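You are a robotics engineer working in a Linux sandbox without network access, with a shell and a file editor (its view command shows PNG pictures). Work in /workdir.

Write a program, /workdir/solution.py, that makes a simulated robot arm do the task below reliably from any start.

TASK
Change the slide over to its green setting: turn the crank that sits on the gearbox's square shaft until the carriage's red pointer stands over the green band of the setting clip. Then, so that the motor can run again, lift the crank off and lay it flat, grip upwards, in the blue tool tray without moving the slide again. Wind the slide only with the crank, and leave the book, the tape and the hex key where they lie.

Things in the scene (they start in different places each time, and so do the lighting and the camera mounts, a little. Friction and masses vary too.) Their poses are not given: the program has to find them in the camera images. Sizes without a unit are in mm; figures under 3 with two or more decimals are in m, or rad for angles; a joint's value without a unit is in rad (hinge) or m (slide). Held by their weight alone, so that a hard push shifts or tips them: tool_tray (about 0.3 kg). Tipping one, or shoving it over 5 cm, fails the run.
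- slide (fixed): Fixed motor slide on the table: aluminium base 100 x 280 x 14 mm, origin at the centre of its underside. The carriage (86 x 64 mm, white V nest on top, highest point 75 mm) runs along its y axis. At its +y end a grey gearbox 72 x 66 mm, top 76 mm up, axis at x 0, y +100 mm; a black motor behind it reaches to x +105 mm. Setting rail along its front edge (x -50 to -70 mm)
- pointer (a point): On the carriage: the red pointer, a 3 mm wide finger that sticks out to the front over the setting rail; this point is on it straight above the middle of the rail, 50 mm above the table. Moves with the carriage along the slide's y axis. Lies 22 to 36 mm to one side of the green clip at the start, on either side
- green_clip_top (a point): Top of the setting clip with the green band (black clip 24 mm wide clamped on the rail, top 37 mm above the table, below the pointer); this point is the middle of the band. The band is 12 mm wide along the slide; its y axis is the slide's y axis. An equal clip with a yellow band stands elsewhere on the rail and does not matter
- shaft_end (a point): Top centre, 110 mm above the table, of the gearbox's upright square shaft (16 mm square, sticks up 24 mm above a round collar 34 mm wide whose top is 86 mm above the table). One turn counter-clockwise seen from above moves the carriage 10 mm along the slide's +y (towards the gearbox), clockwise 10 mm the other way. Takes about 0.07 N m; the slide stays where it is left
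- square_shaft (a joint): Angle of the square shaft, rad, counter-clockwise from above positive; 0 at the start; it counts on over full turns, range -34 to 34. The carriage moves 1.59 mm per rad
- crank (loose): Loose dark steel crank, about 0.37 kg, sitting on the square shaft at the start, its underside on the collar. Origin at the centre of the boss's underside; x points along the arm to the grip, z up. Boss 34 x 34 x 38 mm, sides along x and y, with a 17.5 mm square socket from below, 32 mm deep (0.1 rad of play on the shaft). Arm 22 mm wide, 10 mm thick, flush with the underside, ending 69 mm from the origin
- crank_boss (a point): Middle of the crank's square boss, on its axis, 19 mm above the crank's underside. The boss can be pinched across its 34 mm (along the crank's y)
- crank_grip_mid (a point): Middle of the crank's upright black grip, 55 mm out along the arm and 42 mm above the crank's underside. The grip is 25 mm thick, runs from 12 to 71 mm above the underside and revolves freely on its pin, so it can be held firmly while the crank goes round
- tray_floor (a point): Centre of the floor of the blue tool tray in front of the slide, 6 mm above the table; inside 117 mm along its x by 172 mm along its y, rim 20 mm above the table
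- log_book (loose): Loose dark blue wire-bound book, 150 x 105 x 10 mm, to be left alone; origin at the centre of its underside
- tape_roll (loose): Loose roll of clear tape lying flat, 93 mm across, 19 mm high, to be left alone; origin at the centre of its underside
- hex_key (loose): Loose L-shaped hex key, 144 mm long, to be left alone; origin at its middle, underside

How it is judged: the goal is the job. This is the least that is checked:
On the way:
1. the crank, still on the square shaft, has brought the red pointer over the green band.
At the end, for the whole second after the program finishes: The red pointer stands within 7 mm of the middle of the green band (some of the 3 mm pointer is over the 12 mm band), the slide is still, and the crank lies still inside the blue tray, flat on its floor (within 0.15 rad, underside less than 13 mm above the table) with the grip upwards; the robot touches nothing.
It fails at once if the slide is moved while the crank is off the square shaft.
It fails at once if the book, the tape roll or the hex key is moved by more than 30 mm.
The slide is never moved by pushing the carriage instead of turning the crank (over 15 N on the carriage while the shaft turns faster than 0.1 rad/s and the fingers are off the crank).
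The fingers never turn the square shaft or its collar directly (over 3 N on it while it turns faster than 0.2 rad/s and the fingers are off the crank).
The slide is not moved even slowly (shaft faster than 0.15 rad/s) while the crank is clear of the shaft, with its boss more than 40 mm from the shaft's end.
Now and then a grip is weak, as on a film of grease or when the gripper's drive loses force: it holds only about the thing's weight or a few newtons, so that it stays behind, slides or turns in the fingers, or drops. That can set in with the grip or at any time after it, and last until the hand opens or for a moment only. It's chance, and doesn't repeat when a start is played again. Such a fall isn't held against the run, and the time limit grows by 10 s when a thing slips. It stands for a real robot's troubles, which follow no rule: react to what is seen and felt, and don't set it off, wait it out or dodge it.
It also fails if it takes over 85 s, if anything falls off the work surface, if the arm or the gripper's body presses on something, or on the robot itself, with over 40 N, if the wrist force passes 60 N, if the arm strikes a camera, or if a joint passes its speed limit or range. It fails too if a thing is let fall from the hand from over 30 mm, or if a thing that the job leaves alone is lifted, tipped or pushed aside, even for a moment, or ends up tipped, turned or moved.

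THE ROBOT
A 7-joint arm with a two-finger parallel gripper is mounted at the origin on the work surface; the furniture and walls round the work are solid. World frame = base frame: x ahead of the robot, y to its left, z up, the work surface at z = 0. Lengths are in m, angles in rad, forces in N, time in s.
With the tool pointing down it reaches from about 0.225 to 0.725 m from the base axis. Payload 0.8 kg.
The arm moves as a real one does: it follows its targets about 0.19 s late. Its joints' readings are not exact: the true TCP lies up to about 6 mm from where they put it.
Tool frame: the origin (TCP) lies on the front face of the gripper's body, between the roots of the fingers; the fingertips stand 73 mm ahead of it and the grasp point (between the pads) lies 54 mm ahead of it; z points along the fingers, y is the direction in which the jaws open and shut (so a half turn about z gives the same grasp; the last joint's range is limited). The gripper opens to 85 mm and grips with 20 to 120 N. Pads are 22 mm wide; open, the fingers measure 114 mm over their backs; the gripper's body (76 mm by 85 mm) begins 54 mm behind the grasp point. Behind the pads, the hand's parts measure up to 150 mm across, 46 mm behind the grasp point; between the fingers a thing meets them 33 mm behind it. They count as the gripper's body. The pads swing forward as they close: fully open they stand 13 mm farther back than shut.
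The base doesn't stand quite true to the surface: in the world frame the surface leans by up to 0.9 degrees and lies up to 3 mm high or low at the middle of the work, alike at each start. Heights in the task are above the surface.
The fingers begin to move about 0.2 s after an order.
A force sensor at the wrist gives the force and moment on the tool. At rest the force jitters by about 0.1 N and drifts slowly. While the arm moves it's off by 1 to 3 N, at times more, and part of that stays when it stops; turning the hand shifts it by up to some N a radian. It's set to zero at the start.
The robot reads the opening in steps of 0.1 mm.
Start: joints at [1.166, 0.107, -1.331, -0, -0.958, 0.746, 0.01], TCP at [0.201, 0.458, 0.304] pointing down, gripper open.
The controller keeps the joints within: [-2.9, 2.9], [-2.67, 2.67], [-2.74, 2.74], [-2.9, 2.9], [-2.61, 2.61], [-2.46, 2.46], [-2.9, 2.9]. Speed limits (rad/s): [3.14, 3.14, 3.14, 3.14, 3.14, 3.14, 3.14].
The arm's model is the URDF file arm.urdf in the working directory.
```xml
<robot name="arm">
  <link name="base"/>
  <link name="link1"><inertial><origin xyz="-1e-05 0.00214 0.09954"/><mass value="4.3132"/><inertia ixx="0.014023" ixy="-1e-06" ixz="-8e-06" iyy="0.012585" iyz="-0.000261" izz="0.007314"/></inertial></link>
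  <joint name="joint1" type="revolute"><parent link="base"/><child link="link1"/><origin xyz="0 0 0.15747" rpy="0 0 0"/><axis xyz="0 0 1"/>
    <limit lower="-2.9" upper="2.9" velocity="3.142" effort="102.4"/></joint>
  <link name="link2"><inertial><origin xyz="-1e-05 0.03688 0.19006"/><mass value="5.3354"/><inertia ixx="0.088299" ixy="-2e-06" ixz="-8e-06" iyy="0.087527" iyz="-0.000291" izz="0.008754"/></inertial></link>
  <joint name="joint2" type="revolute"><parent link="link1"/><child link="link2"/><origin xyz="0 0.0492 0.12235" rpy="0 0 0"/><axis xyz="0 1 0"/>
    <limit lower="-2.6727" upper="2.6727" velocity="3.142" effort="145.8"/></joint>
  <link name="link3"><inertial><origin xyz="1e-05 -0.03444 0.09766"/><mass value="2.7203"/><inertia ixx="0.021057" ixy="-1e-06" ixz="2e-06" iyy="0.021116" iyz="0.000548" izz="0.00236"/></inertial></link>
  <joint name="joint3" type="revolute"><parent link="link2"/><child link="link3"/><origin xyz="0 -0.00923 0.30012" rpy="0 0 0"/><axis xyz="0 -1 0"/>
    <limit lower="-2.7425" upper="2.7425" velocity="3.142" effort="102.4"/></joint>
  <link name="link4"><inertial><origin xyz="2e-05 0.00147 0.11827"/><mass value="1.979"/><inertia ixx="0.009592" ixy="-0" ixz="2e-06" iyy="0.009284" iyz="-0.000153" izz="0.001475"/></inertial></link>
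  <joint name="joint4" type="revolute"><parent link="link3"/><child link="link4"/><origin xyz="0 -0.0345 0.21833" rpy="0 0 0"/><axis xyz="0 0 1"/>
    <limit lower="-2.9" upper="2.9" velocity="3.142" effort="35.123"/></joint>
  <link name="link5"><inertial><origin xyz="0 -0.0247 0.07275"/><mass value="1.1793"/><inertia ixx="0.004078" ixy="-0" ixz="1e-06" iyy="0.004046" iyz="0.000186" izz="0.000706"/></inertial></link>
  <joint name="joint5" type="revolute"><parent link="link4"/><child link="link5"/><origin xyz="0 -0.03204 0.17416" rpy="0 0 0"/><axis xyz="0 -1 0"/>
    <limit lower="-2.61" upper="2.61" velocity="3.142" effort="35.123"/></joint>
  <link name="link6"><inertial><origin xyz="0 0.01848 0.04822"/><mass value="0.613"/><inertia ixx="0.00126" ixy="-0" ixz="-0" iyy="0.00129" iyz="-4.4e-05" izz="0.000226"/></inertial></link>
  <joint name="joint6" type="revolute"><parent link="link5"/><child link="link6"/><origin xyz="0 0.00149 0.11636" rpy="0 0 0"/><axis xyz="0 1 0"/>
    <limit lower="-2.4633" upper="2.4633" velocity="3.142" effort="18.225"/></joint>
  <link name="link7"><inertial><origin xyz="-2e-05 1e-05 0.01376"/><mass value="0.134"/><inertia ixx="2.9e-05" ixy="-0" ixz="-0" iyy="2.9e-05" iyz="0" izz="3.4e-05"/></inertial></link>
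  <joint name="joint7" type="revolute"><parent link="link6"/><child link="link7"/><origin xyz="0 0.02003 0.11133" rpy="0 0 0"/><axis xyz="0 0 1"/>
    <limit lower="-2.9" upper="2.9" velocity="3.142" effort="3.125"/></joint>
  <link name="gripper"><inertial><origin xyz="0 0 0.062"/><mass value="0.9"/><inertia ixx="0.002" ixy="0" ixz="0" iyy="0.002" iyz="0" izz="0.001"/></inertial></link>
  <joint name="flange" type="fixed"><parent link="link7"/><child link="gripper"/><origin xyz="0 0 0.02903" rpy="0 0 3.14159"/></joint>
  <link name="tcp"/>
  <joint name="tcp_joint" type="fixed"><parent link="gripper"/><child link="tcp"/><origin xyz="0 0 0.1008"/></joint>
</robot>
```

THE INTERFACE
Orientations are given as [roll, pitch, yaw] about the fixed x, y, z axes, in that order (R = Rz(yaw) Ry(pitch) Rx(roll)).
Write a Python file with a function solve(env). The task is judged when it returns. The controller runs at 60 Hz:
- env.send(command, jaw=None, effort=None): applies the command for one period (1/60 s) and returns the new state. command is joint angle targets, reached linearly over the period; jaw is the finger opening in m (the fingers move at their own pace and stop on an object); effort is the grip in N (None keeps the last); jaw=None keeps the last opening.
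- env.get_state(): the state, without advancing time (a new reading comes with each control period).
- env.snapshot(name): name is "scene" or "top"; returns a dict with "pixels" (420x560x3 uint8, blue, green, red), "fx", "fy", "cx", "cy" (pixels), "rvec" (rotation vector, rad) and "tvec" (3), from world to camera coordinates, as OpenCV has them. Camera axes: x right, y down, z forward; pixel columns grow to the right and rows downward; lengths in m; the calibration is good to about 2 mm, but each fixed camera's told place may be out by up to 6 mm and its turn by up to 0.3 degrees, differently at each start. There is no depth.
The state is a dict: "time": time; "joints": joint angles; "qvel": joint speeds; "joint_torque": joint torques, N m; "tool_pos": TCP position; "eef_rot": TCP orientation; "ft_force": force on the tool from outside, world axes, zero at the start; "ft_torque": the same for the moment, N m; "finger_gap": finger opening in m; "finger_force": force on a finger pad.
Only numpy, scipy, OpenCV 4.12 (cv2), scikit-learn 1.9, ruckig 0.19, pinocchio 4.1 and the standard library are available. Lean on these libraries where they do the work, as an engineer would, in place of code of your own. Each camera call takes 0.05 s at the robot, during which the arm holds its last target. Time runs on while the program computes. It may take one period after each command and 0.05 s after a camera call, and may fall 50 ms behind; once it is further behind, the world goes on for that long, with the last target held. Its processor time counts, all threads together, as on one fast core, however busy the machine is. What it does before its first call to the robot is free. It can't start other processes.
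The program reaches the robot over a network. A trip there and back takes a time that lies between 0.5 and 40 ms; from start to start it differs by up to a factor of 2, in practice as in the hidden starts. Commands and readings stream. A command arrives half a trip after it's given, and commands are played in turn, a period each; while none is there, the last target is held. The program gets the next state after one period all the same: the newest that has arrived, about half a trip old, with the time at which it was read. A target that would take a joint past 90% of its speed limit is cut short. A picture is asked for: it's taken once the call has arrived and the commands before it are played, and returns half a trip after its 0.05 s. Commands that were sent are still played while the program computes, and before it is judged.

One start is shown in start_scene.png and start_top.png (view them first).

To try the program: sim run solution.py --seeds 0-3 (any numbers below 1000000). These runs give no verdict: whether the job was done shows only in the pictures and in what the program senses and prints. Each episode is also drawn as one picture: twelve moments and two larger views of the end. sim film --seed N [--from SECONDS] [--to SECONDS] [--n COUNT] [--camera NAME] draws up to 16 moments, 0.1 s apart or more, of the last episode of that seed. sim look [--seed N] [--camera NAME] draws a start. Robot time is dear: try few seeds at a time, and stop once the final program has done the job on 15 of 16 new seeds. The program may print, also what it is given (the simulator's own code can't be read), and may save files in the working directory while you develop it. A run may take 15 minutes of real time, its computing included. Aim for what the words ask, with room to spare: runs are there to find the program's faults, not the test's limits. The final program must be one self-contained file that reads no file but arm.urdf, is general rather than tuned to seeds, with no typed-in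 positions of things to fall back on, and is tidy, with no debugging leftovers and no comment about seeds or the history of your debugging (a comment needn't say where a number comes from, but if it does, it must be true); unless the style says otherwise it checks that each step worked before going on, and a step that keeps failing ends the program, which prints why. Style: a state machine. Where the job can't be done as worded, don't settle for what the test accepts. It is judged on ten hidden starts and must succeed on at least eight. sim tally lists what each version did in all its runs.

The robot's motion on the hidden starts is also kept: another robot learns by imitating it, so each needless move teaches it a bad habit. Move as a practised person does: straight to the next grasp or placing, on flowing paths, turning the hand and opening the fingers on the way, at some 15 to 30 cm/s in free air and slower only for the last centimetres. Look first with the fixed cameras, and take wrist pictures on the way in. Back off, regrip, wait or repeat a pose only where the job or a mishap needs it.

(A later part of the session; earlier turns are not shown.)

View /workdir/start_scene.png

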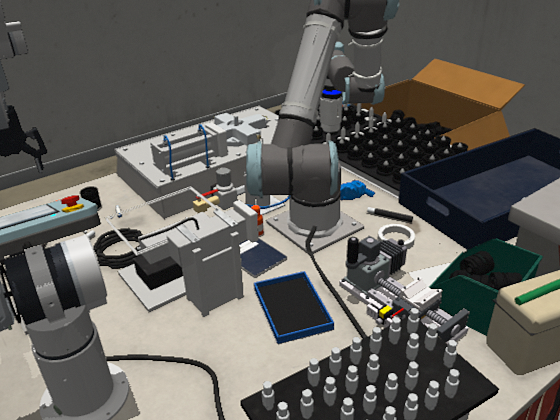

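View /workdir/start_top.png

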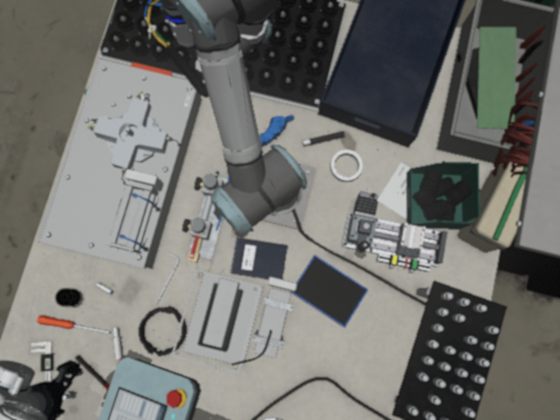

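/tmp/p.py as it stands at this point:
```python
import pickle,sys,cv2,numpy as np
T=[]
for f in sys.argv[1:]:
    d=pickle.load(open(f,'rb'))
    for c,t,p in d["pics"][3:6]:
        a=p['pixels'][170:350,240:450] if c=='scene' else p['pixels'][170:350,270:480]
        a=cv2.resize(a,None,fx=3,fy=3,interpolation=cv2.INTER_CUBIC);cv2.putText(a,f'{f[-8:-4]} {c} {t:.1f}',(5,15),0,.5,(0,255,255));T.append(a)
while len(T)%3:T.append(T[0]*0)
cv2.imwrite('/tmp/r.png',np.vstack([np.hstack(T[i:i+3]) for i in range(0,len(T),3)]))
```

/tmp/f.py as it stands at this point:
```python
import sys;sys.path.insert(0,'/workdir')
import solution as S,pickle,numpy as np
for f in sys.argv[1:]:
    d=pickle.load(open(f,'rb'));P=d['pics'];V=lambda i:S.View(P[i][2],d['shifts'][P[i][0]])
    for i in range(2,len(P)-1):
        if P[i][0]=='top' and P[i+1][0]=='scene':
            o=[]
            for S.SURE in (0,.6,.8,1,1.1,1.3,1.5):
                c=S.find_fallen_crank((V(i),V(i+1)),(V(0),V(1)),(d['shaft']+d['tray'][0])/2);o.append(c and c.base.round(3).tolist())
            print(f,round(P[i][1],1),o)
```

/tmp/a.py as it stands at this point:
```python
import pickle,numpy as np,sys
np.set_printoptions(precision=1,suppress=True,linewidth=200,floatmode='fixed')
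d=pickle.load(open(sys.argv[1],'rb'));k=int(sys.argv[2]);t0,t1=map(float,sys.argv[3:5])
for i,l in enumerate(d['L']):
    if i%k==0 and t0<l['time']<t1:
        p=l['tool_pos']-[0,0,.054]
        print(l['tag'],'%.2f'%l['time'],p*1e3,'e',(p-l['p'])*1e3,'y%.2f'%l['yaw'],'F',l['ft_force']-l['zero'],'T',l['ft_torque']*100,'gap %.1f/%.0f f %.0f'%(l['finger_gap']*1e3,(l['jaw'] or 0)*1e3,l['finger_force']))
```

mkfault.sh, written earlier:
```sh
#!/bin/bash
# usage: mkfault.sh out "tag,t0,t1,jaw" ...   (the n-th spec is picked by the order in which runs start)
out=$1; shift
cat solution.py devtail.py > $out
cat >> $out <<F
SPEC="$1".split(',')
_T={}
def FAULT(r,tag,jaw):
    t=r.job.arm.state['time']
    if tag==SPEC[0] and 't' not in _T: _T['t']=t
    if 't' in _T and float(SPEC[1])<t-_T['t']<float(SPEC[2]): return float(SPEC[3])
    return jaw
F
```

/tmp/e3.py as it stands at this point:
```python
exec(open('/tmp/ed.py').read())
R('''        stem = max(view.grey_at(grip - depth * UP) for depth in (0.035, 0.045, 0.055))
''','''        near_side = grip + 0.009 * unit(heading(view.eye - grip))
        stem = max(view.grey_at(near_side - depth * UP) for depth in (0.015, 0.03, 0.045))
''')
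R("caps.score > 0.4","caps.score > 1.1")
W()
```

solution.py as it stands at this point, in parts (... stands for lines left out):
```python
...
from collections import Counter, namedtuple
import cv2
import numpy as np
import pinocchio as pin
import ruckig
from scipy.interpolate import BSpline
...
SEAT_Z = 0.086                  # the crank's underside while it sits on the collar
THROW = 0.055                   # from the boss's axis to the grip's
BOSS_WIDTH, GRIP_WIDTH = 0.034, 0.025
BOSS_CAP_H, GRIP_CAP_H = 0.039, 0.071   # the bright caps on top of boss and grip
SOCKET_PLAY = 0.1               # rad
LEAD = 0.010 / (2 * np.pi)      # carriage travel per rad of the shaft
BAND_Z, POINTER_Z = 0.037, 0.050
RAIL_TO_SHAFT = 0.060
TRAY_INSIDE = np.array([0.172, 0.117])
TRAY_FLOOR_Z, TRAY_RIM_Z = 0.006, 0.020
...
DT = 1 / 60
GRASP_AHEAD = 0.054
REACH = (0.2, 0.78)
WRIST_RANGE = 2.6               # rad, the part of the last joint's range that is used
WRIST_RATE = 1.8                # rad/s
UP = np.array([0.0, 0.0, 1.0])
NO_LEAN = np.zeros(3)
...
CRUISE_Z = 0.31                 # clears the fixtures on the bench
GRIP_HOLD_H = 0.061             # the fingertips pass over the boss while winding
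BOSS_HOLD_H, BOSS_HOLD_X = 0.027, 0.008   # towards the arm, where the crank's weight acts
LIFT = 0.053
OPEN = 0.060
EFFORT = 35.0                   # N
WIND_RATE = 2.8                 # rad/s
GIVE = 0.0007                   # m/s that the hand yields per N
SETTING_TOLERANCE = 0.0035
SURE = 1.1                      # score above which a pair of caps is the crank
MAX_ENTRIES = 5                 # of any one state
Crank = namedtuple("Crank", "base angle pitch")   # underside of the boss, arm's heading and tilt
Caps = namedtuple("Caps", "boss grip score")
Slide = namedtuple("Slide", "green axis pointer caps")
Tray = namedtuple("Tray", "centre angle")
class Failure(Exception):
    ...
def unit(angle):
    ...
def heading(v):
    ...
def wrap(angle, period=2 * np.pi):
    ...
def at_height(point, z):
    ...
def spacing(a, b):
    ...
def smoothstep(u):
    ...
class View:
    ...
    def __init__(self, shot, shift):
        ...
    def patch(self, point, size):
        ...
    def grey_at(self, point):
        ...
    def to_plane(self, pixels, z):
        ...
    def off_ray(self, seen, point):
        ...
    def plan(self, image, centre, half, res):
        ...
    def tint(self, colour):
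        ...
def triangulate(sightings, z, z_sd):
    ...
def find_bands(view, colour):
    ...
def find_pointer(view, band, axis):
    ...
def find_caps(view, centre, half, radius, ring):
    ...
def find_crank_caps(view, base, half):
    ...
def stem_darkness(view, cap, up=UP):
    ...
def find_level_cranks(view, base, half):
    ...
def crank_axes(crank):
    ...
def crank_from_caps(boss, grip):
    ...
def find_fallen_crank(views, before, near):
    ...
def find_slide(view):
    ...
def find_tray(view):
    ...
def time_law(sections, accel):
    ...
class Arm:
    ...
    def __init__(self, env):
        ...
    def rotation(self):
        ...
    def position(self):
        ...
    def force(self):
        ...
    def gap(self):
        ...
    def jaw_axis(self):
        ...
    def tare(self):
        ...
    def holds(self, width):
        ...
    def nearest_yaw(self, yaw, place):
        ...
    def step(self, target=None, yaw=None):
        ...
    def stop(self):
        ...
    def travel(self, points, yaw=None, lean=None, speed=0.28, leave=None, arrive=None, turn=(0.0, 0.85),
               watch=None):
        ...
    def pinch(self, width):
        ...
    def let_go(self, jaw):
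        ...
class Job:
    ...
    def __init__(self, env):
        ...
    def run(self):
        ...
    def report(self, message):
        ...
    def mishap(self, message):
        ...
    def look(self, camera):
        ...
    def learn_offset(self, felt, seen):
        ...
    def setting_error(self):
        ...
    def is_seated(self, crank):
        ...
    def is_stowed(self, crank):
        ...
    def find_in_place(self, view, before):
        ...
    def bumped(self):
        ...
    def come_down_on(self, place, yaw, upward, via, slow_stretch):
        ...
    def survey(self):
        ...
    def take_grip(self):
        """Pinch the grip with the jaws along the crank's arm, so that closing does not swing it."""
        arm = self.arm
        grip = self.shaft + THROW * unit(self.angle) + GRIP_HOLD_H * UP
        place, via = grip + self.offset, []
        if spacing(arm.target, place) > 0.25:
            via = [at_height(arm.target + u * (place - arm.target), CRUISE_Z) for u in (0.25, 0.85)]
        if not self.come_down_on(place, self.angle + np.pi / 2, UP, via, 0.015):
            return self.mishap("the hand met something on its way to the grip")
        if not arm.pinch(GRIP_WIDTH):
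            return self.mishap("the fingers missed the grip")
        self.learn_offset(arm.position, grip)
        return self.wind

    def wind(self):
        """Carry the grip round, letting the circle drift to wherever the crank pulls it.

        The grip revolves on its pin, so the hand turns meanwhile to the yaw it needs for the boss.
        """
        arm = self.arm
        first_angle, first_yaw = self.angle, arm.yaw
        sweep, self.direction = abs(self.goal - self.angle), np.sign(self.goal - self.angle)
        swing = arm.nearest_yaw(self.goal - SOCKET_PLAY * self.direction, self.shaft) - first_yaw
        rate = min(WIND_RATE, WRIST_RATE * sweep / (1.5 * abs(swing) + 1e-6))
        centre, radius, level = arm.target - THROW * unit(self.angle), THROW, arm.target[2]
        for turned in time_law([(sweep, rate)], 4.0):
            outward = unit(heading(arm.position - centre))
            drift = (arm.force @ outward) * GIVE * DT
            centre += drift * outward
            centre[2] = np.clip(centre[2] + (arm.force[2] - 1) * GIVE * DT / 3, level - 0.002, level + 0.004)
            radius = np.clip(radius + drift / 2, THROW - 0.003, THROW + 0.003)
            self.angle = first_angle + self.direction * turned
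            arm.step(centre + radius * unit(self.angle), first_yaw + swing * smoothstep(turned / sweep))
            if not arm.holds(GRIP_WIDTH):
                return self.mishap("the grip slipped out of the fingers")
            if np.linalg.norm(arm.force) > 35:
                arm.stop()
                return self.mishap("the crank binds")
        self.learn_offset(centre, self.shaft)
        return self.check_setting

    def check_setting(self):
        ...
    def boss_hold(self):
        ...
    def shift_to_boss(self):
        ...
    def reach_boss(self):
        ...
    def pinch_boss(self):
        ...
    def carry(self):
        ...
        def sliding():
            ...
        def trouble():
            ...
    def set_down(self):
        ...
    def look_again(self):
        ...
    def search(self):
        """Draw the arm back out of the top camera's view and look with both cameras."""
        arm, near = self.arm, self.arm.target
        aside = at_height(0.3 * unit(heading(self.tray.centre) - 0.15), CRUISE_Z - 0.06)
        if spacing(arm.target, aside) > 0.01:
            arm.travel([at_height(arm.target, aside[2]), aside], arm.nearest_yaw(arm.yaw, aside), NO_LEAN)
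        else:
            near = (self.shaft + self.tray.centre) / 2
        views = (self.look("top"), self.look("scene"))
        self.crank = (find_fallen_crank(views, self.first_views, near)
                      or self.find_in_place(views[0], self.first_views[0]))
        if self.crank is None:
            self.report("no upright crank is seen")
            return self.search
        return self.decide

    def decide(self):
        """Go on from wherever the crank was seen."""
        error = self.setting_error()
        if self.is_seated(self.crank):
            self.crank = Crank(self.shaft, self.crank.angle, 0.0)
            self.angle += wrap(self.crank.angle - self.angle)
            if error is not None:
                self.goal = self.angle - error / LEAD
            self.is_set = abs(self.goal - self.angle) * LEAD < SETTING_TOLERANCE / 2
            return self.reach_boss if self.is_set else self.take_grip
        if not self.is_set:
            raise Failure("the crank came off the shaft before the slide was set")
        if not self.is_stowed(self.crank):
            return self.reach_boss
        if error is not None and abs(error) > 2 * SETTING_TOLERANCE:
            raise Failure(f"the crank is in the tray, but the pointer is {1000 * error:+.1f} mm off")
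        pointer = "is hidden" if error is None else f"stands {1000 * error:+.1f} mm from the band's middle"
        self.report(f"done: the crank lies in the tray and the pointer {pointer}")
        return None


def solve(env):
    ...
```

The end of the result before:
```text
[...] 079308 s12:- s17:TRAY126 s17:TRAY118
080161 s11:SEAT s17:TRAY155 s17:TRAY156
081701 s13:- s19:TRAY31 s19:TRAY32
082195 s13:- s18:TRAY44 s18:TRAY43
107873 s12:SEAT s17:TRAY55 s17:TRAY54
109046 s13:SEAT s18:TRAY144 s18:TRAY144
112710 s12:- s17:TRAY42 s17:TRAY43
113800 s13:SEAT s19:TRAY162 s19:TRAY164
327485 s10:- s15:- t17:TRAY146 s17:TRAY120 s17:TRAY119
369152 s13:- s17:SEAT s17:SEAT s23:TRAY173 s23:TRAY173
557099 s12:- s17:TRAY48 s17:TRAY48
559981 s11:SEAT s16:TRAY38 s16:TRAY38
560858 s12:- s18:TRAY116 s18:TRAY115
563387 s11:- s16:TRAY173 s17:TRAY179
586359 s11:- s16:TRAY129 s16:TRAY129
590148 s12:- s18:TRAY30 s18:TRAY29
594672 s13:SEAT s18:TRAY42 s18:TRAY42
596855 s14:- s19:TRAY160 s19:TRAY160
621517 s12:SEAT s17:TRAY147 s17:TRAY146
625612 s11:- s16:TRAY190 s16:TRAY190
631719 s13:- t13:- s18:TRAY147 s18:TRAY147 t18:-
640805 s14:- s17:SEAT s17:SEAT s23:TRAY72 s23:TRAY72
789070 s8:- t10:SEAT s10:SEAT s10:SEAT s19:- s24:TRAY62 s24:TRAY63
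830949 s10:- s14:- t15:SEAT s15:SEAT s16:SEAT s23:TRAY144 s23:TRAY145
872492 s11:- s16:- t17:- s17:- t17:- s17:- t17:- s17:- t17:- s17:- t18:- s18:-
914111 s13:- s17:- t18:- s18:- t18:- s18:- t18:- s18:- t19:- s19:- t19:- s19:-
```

```bash
cd /workdir; ./mkfault.sh f3.py carry,1.55,1.62,0.037;  ./mkfault.sh f4.py carry,0.9,1.15,0.037
sim run f4.py --seeds 29; sim run f3.py --seeds 28; sim film --seed 29 --from 17 --to 26 --n 12
```

```text
seed 29: ran (20.47 s, 0.59 s of it while the program computed)
  peaks (forces smoothed over 0.04 s; joint_speed as a share of its limit): {'wrist_N': 6.46, 'joint_speed': 0.54}
  printed:
      0.0 s  the pointer stands +32.0 mm from the green band
     12.7 s  wound; the pointer stands -0.0 mm from the band's middle
     15.7 s  the crank slipped out of the fingers
     18.1 s  no upright crank is seen
     18.1 s  no upright crank is seen
     18.1 s  no upright crank is seen
     18.1 s  no upright crank is seen
     18.1 s  no upright crank is seen
    Stopped search
    survey@0.0 take_grip@0.0 wind@4.6 check_setting@12.7 shift_to_boss@12.7 pinch_boss@13.6 carry@14.2 look_again@15.7 search@16.8 search@18.1 search@18.1 search@18.1 search@18.1 search@18.1
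    offset [0.5 0.4 0. ] shaft [ 0.5865 -0.2401  0.0862] crank-tray None
    data/r16099599.pkl
seed 29 drawn, picture: /workdir/pics/film_44_29.png
1 run
seed 28: ran (18.92 s, 0.46 s of it while the program computed)
  peaks (forces smoothed over 0.04 s; joint_speed as a share of its limit): {'wrist_N': 9.91, 'joint_speed': 0.29}
  printed:
      0.0 s  the pointer stands +24.4 mm from the green band
     10.9 s  wound; the pointer stands +0.0 mm from the band's middle
     14.5 s  the crank slipped out of the fingers
     16.7 s  no upright crank is seen
     16.7 s  no upright crank is seen
     16.7 s  no upright crank is seen
     16.7 s  no upright crank is seen
     16.7 s  no upright crank is seen
    Stopped search
    survey@0.0 take_grip@0.0 wind@4.6 check_setting@10.9 shift_to_boss@10.9 pinch_boss@11.9 carry@12.5 look_again@14.5 search@15.6 search@16.7 search@16.7 search@16.7 search@16.7 search@16.7
    offset [ 1.5 -4.7  0. ] shaft [ 0.609  -0.2142  0.0841] crank-tray None
    data/r16138245.pkl
seed 28 drawn, picture: /workdir/pics/film_45_28.png
1 run
picture: /workdir/pics/part_1_29.png
```

```bash
cd /workdir; python /tmp/p.py data/r16099599.pkl data/r16138245.pkl; python /tmp/f.py data/r16099599.pkl;python /tmp/a.py data/r16138245.pkl 2 14.1 14.9
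```

View /tmp/r.png

```text
data/r16099599.pkl 18.1 [None, None, None, None, None, None, None]
data/r16099599.pkl 18.4 [[0.567, -0.249, 0.063], None, None, None, None, None, None]
data/r16099599.pkl 18.6 [[0.567, -0.249, 0.063], None, None, None, None, None, None]
data/r16099599.pkl 18.8 [[0.567, -0.249, 0.063], None, None, None, None, None, None]
data/r16099599.pkl 19.0 [[0.567, -0.249, 0.063], None, None, None, None, None, None]
carry 14.12 [ 434.9 -168.9  126.0] e [24.0 -6.7 43.5] y0.60 F [-0.5 -0.3 -2.7] T [-0.5 10.7  0.9] gap 33.5/37 f 36
carry 14.16 [ 430.0 -167.5  119.6] e [20.5 -5.8 43.2] y0.60 F [ 0.1 -0.0 -3.4] T [-2.1  6.7 -0.3] gap 33.5/18 f 36
carry 14.19 [ 425.3 -166.2  112.8] e [16.9 -4.7 41.6] y0.60 F [ 0.3 -0.0 -3.9] T [-0.9  9.3  0.1] gap 33.5/18 f 36
carry 14.22 [ 421.2 -165.0  105.9] e [13.4 -3.7 39.0] y0.60 F [-0.1  0.9 -4.1] T [ 0.3 14.0 -0.2] gap 33.5/18 f 36
carry 14.26 [ 417.8 -164.0   99.0] e [10.5 -2.8 35.7] y0.60 F [ 0.0  0.7 -3.4] T [ 1.0 13.6  1.0] gap 33.5/18 f 36
carry 14.29 [ 415.2 -163.2   92.4] e [ 8.2 -2.1 31.9] y0.60 F [-0.8  1.2 -0.9] T [ 0.9  9.2 -1.1] gap 35.0/18 f 0
carry 14.32 [ 413.6 -162.8   87.1] e [ 6.8 -1.8 28.9] y0.60 F [ 0.2  0.1 -1.5] T [-0.1  5.7 -0.0] gap 36.9/18 f 0
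carry 14.36 [ 412.5 -162.6   82.9] e [ 5.9 -1.6 26.7] y0.60 F [-0.7  0.6 -1.0] T [ 3.4  6.0 -0.1] gap 35.6/18 f 0
carry 14.39 [ 412.1 -162.6   79.3] e [ 5.6 -1.7 25.1] y0.60 F [-0.4 -0.3  0.3] T [-3.0  4.6 -0.1] gap 31.1/18 f 0
carry 14.43 [ 411.3 -162.1   75.7] e [ 3.3 -0.7 16.4] y0.60 F [-3.9  3.4  4.7] T [101.3 108.6  -7.1] gap 26.3/18 f 3
carry 14.46 [ 409.9 -161.3   71.5] e [-1.3  1.1  0.1] y0.60 F [-1.4  0.3  3.1] T [ 29.0 -11.6  -3.9] gap 21.2/18 f 2
look_again 14.49 [ 411.6 -161.4   68.8] e [-1.1  1.5 -8.7] y0.60 F [ 1.8  2.0 14.0] T [74.6 -0.4 -5.2] gap 18.4/45 f 8
look_again 14.53 [ 411.8 -161.3   68.8] e [-0.9  1.5 -8.6] y0.60 F [0.3 3.5 9.0] T [67.2 10.0 -3.3] gap 18.1/45 f 4
look_again 14.56 [ 411.6 -161.8   69.7] e [-1.1  1.0 -7.7] y0.60 F [-0.4  0.8  2.0] T [19.2  3.7 -1.2] gap 18.0/45 f 1
look_again 14.59 [ 411.9 -162.6   70.7] e [-0.9  0.2 -6.8] y0.60 F [-0.1 -0.3 -0.5] T [ 1.7  1.7 -1.5] gap 18.0/45 f 0
look_again 14.62 [ 412.1 -163.1   71.9] e [-0.7 -0.3 -5.7] y0.60 F [ 0.1 -0.9 -1.1] T [-7.8 -1.8  0.7] gap 18.0/45 f 0
look_again 14.66 [ 412.1 -162.9   73.8] e [-0.6 -0.0 -4.3] y0.60 F [-0.9 -0.2 -0.1] T [-0.6  7.3 -0.3] gap 18.0/45 f 0
look_again 14.69 [ 413.0 -162.8   75.6] e [ 0.3  0.0 -3.6] y0.60 F [-0.3  0.4  0.5] T [ 2.4  1.4 -0.4] gap 19.4/45 f 0
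look_again 14.72 [ 413.9 -163.4   76.8] e [ 1.2 -0.5 -4.2] y0.60 F [ 0.5 -0.4  0.5] T [-3.1 -5.6 -0.9] gap 24.0/45 f 0
look_again 14.76 [ 413.9 -163.7   77.4] e [ 1.2 -0.9 -6.4] y0.60 F [ 0.7 -1.0  0.2] T [-7.6 -3.9  0.5] gap 28.8/45 f 0
look_again 14.79 [ 413.2 -163.5   77.8] e [ 0.6 -0.7 -9.7] y0.60 F [ 0.2 -0.6 -0.4] T [-5.9  0.7 -0.2] gap 33.8/45 f 0
look_again 14.82 [ 412.5 -162.9   78.2] e [ -0.1  -0.1 -13.8] y0.60 F [-0.1 -0.1 -0.8] T [-0.0  1.6 -0.6] gap 38.7/45 f 0
look_again 14.86 [ 411.9 -162.6   79.2] e [ -0.7   0.2 -18.3] y0.60 F [ 0.3  0.3 -1.4] T [ 0.4  1.8 -0.5] gap 43.5/45 f 0
look_again 14.89 [ 411.5 -162.7   81.1] e [ -1.0   0.1 -22.8] y0.60 F [ 0.1 -0.2 -1.2] T [-1.7  2.8  0.4] gap 44.9/45 f 0
```

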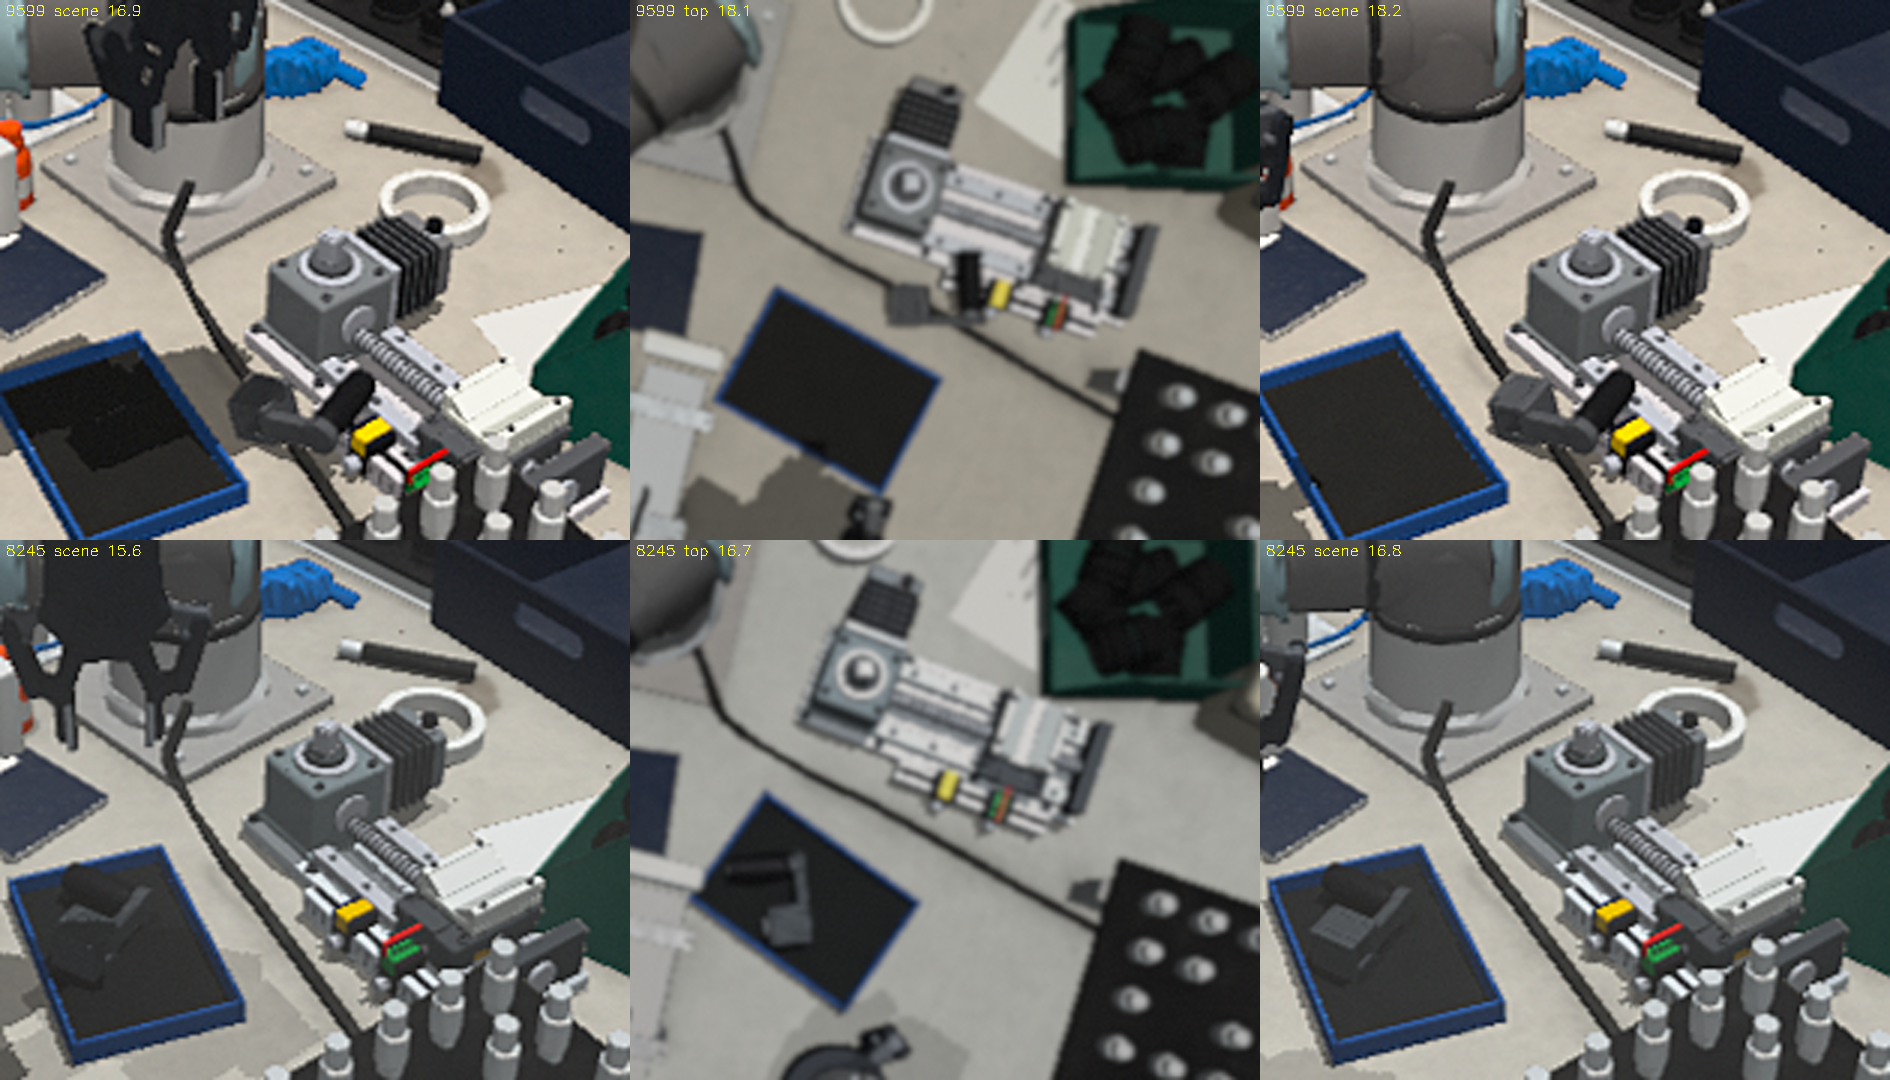

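```bash
cd /workdir; cat > /tmp/e7.py <<'E'
exec(open('/tmp/ed.py').read())
i=s.index('        arm, near = self.arm, self.arm.target\n');k=s.index('    def decide(self):')
s=s[:i]+'''        arm = self.arm
        places = (arm.target, (self.shaft + self.tray.centre) / 2, self.tray.centre)
        aside = at_height(0.3 * unit(heading(self.tray.centre) - 0.15), CRUISE_Z - 0.06)
        arm.travel([at_height(arm.target, aside[2]), aside], arm.nearest_yaw(arm.yaw, aside), NO_LEAN)
        for near in places:
            views = (self.look("top"), self.look("scene"))
            self.crank = (find_fallen_crank(views, self.first_views, near)
                          or self.find_in_place(views[0], self.first_views[0]))
            if self.crank:
                return self.decide
        raise Failure("no upright crank is seen, and one that has fallen over cannot be righted")

'''+s[k:]
W()
E
python /tmp/e7.py; cat solution.py devtail.py > f5.py; cat >> f5.py <<'E'
_carry=Job.carry
def carry(self):
    if self.entries['carry']>1: return _carry(self)
    t=self.tray;a=self.crank.angle+self.arm.nearest_yaw(t.angle,t.centre)-self.arm.yaw
    self.tray=t._replace(centre=t.centre+0.062*unit(a)+0.012*UP);n=_carry(self);self.tray=t;return n
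Job.carry=carry
_d=Job.decide
def decide(self): print('   seen',self.crank);return _d(self)
Job.decide=decide
E
sim run f5.py --seeds 30-31
```

```text
seed 30: ran (29.77 s, 0.18 s of it while the program computed)
  peaks (forces smoothed over 0.04 s; joint_speed as a share of its limit): {'wrist_N': 22.98, 'joint_speed': 0.38}
  printed:
      0.0 s  the pointer stands -34.9 mm from the green band
     13.3 s  wound; the pointer stands -0.3 mm from the band's middle
     16.6 s  the crank caught on something
       seen Crank(base=array([ 0.46432181, -0.13574027,  0.01423283]), angle=0.5845250180037611, pitch=np.float64(0.29383018907447767))
       seen Crank(base=array([ 0.40463891, -0.16709666,  0.00600315]), angle=0.6093196975807873, pitch=np.float64(0.012715553407346203))
     28.3 s  done: the crank lies in the tray and the pointer stands -0.2 mm from the band's middle
    survey@0.0 take_grip@0.0 wind@4.6 check_setting@13.3 shift_to_boss@13.3 pinch_boss@14.2 carry@14.9 set_down@16.6 look_again@19.8 search@20.9 decide@22.3 reach_boss@22.3 pinch_boss@24.6 carry@25.2 set_down@26.7 look_again@27.2 decide@28.3
    offset [4.4 5.3 0. ] shaft [ 0.5778 -0.2435  0.0868] crank-tray ([-6.7, -2.4, 0.0], -0.29)
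    data/r16241911.pkl
seed 31: ran (27.0 s, 0.18 s of it while the program computed)
  peaks (forces smoothed over 0.04 s; joint_speed as a share of its limit): {'wrist_N': 10.28, 'joint_speed': 0.42}
  printed:
      0.0 s  the pointer stands +31.1 mm from the green band
     12.6 s  wound; the pointer stands -0.2 mm from the band's middle
       seen Crank(base=array([ 0.43959012, -0.12643503,  0.01066001]), angle=1.3926999850097386, pitch=np.float64(0.2754763229166337))
       seen Crank(base=array([ 0.40748381, -0.18056242,  0.00600132]), angle=1.3688652201239435, pitch=np.float64(0.00822683699780058))
     25.5 s  done: the crank lies in the tray and the pointer stands -0.2 mm from the band's middle
    survey@0.0 take_grip@0.0 wind@4.7 check_setting@12.6 shift_to_boss@12.6 pinch_boss@13.6 carry@14.2 set_down@16.3 look_again@16.9 search@18.0 decide@19.3 reach_boss@19.3 pinch_boss@21.6 carry@22.3 set_down@23.7 look_again@24.4 decide@25.5
    offset [-3.3 -4.5  0. ] shaft [ 0.6061 -0.2584  0.0851] crank-tray ([-2.8, -10.3, 0.0], 0.32)
    data/r16237092.pkl
seed 30 drawn, picture: /workdir/pics/film_47_30.png
seed 31 drawn, picture: /workdir/pics/film_47_31.png
2 run
```

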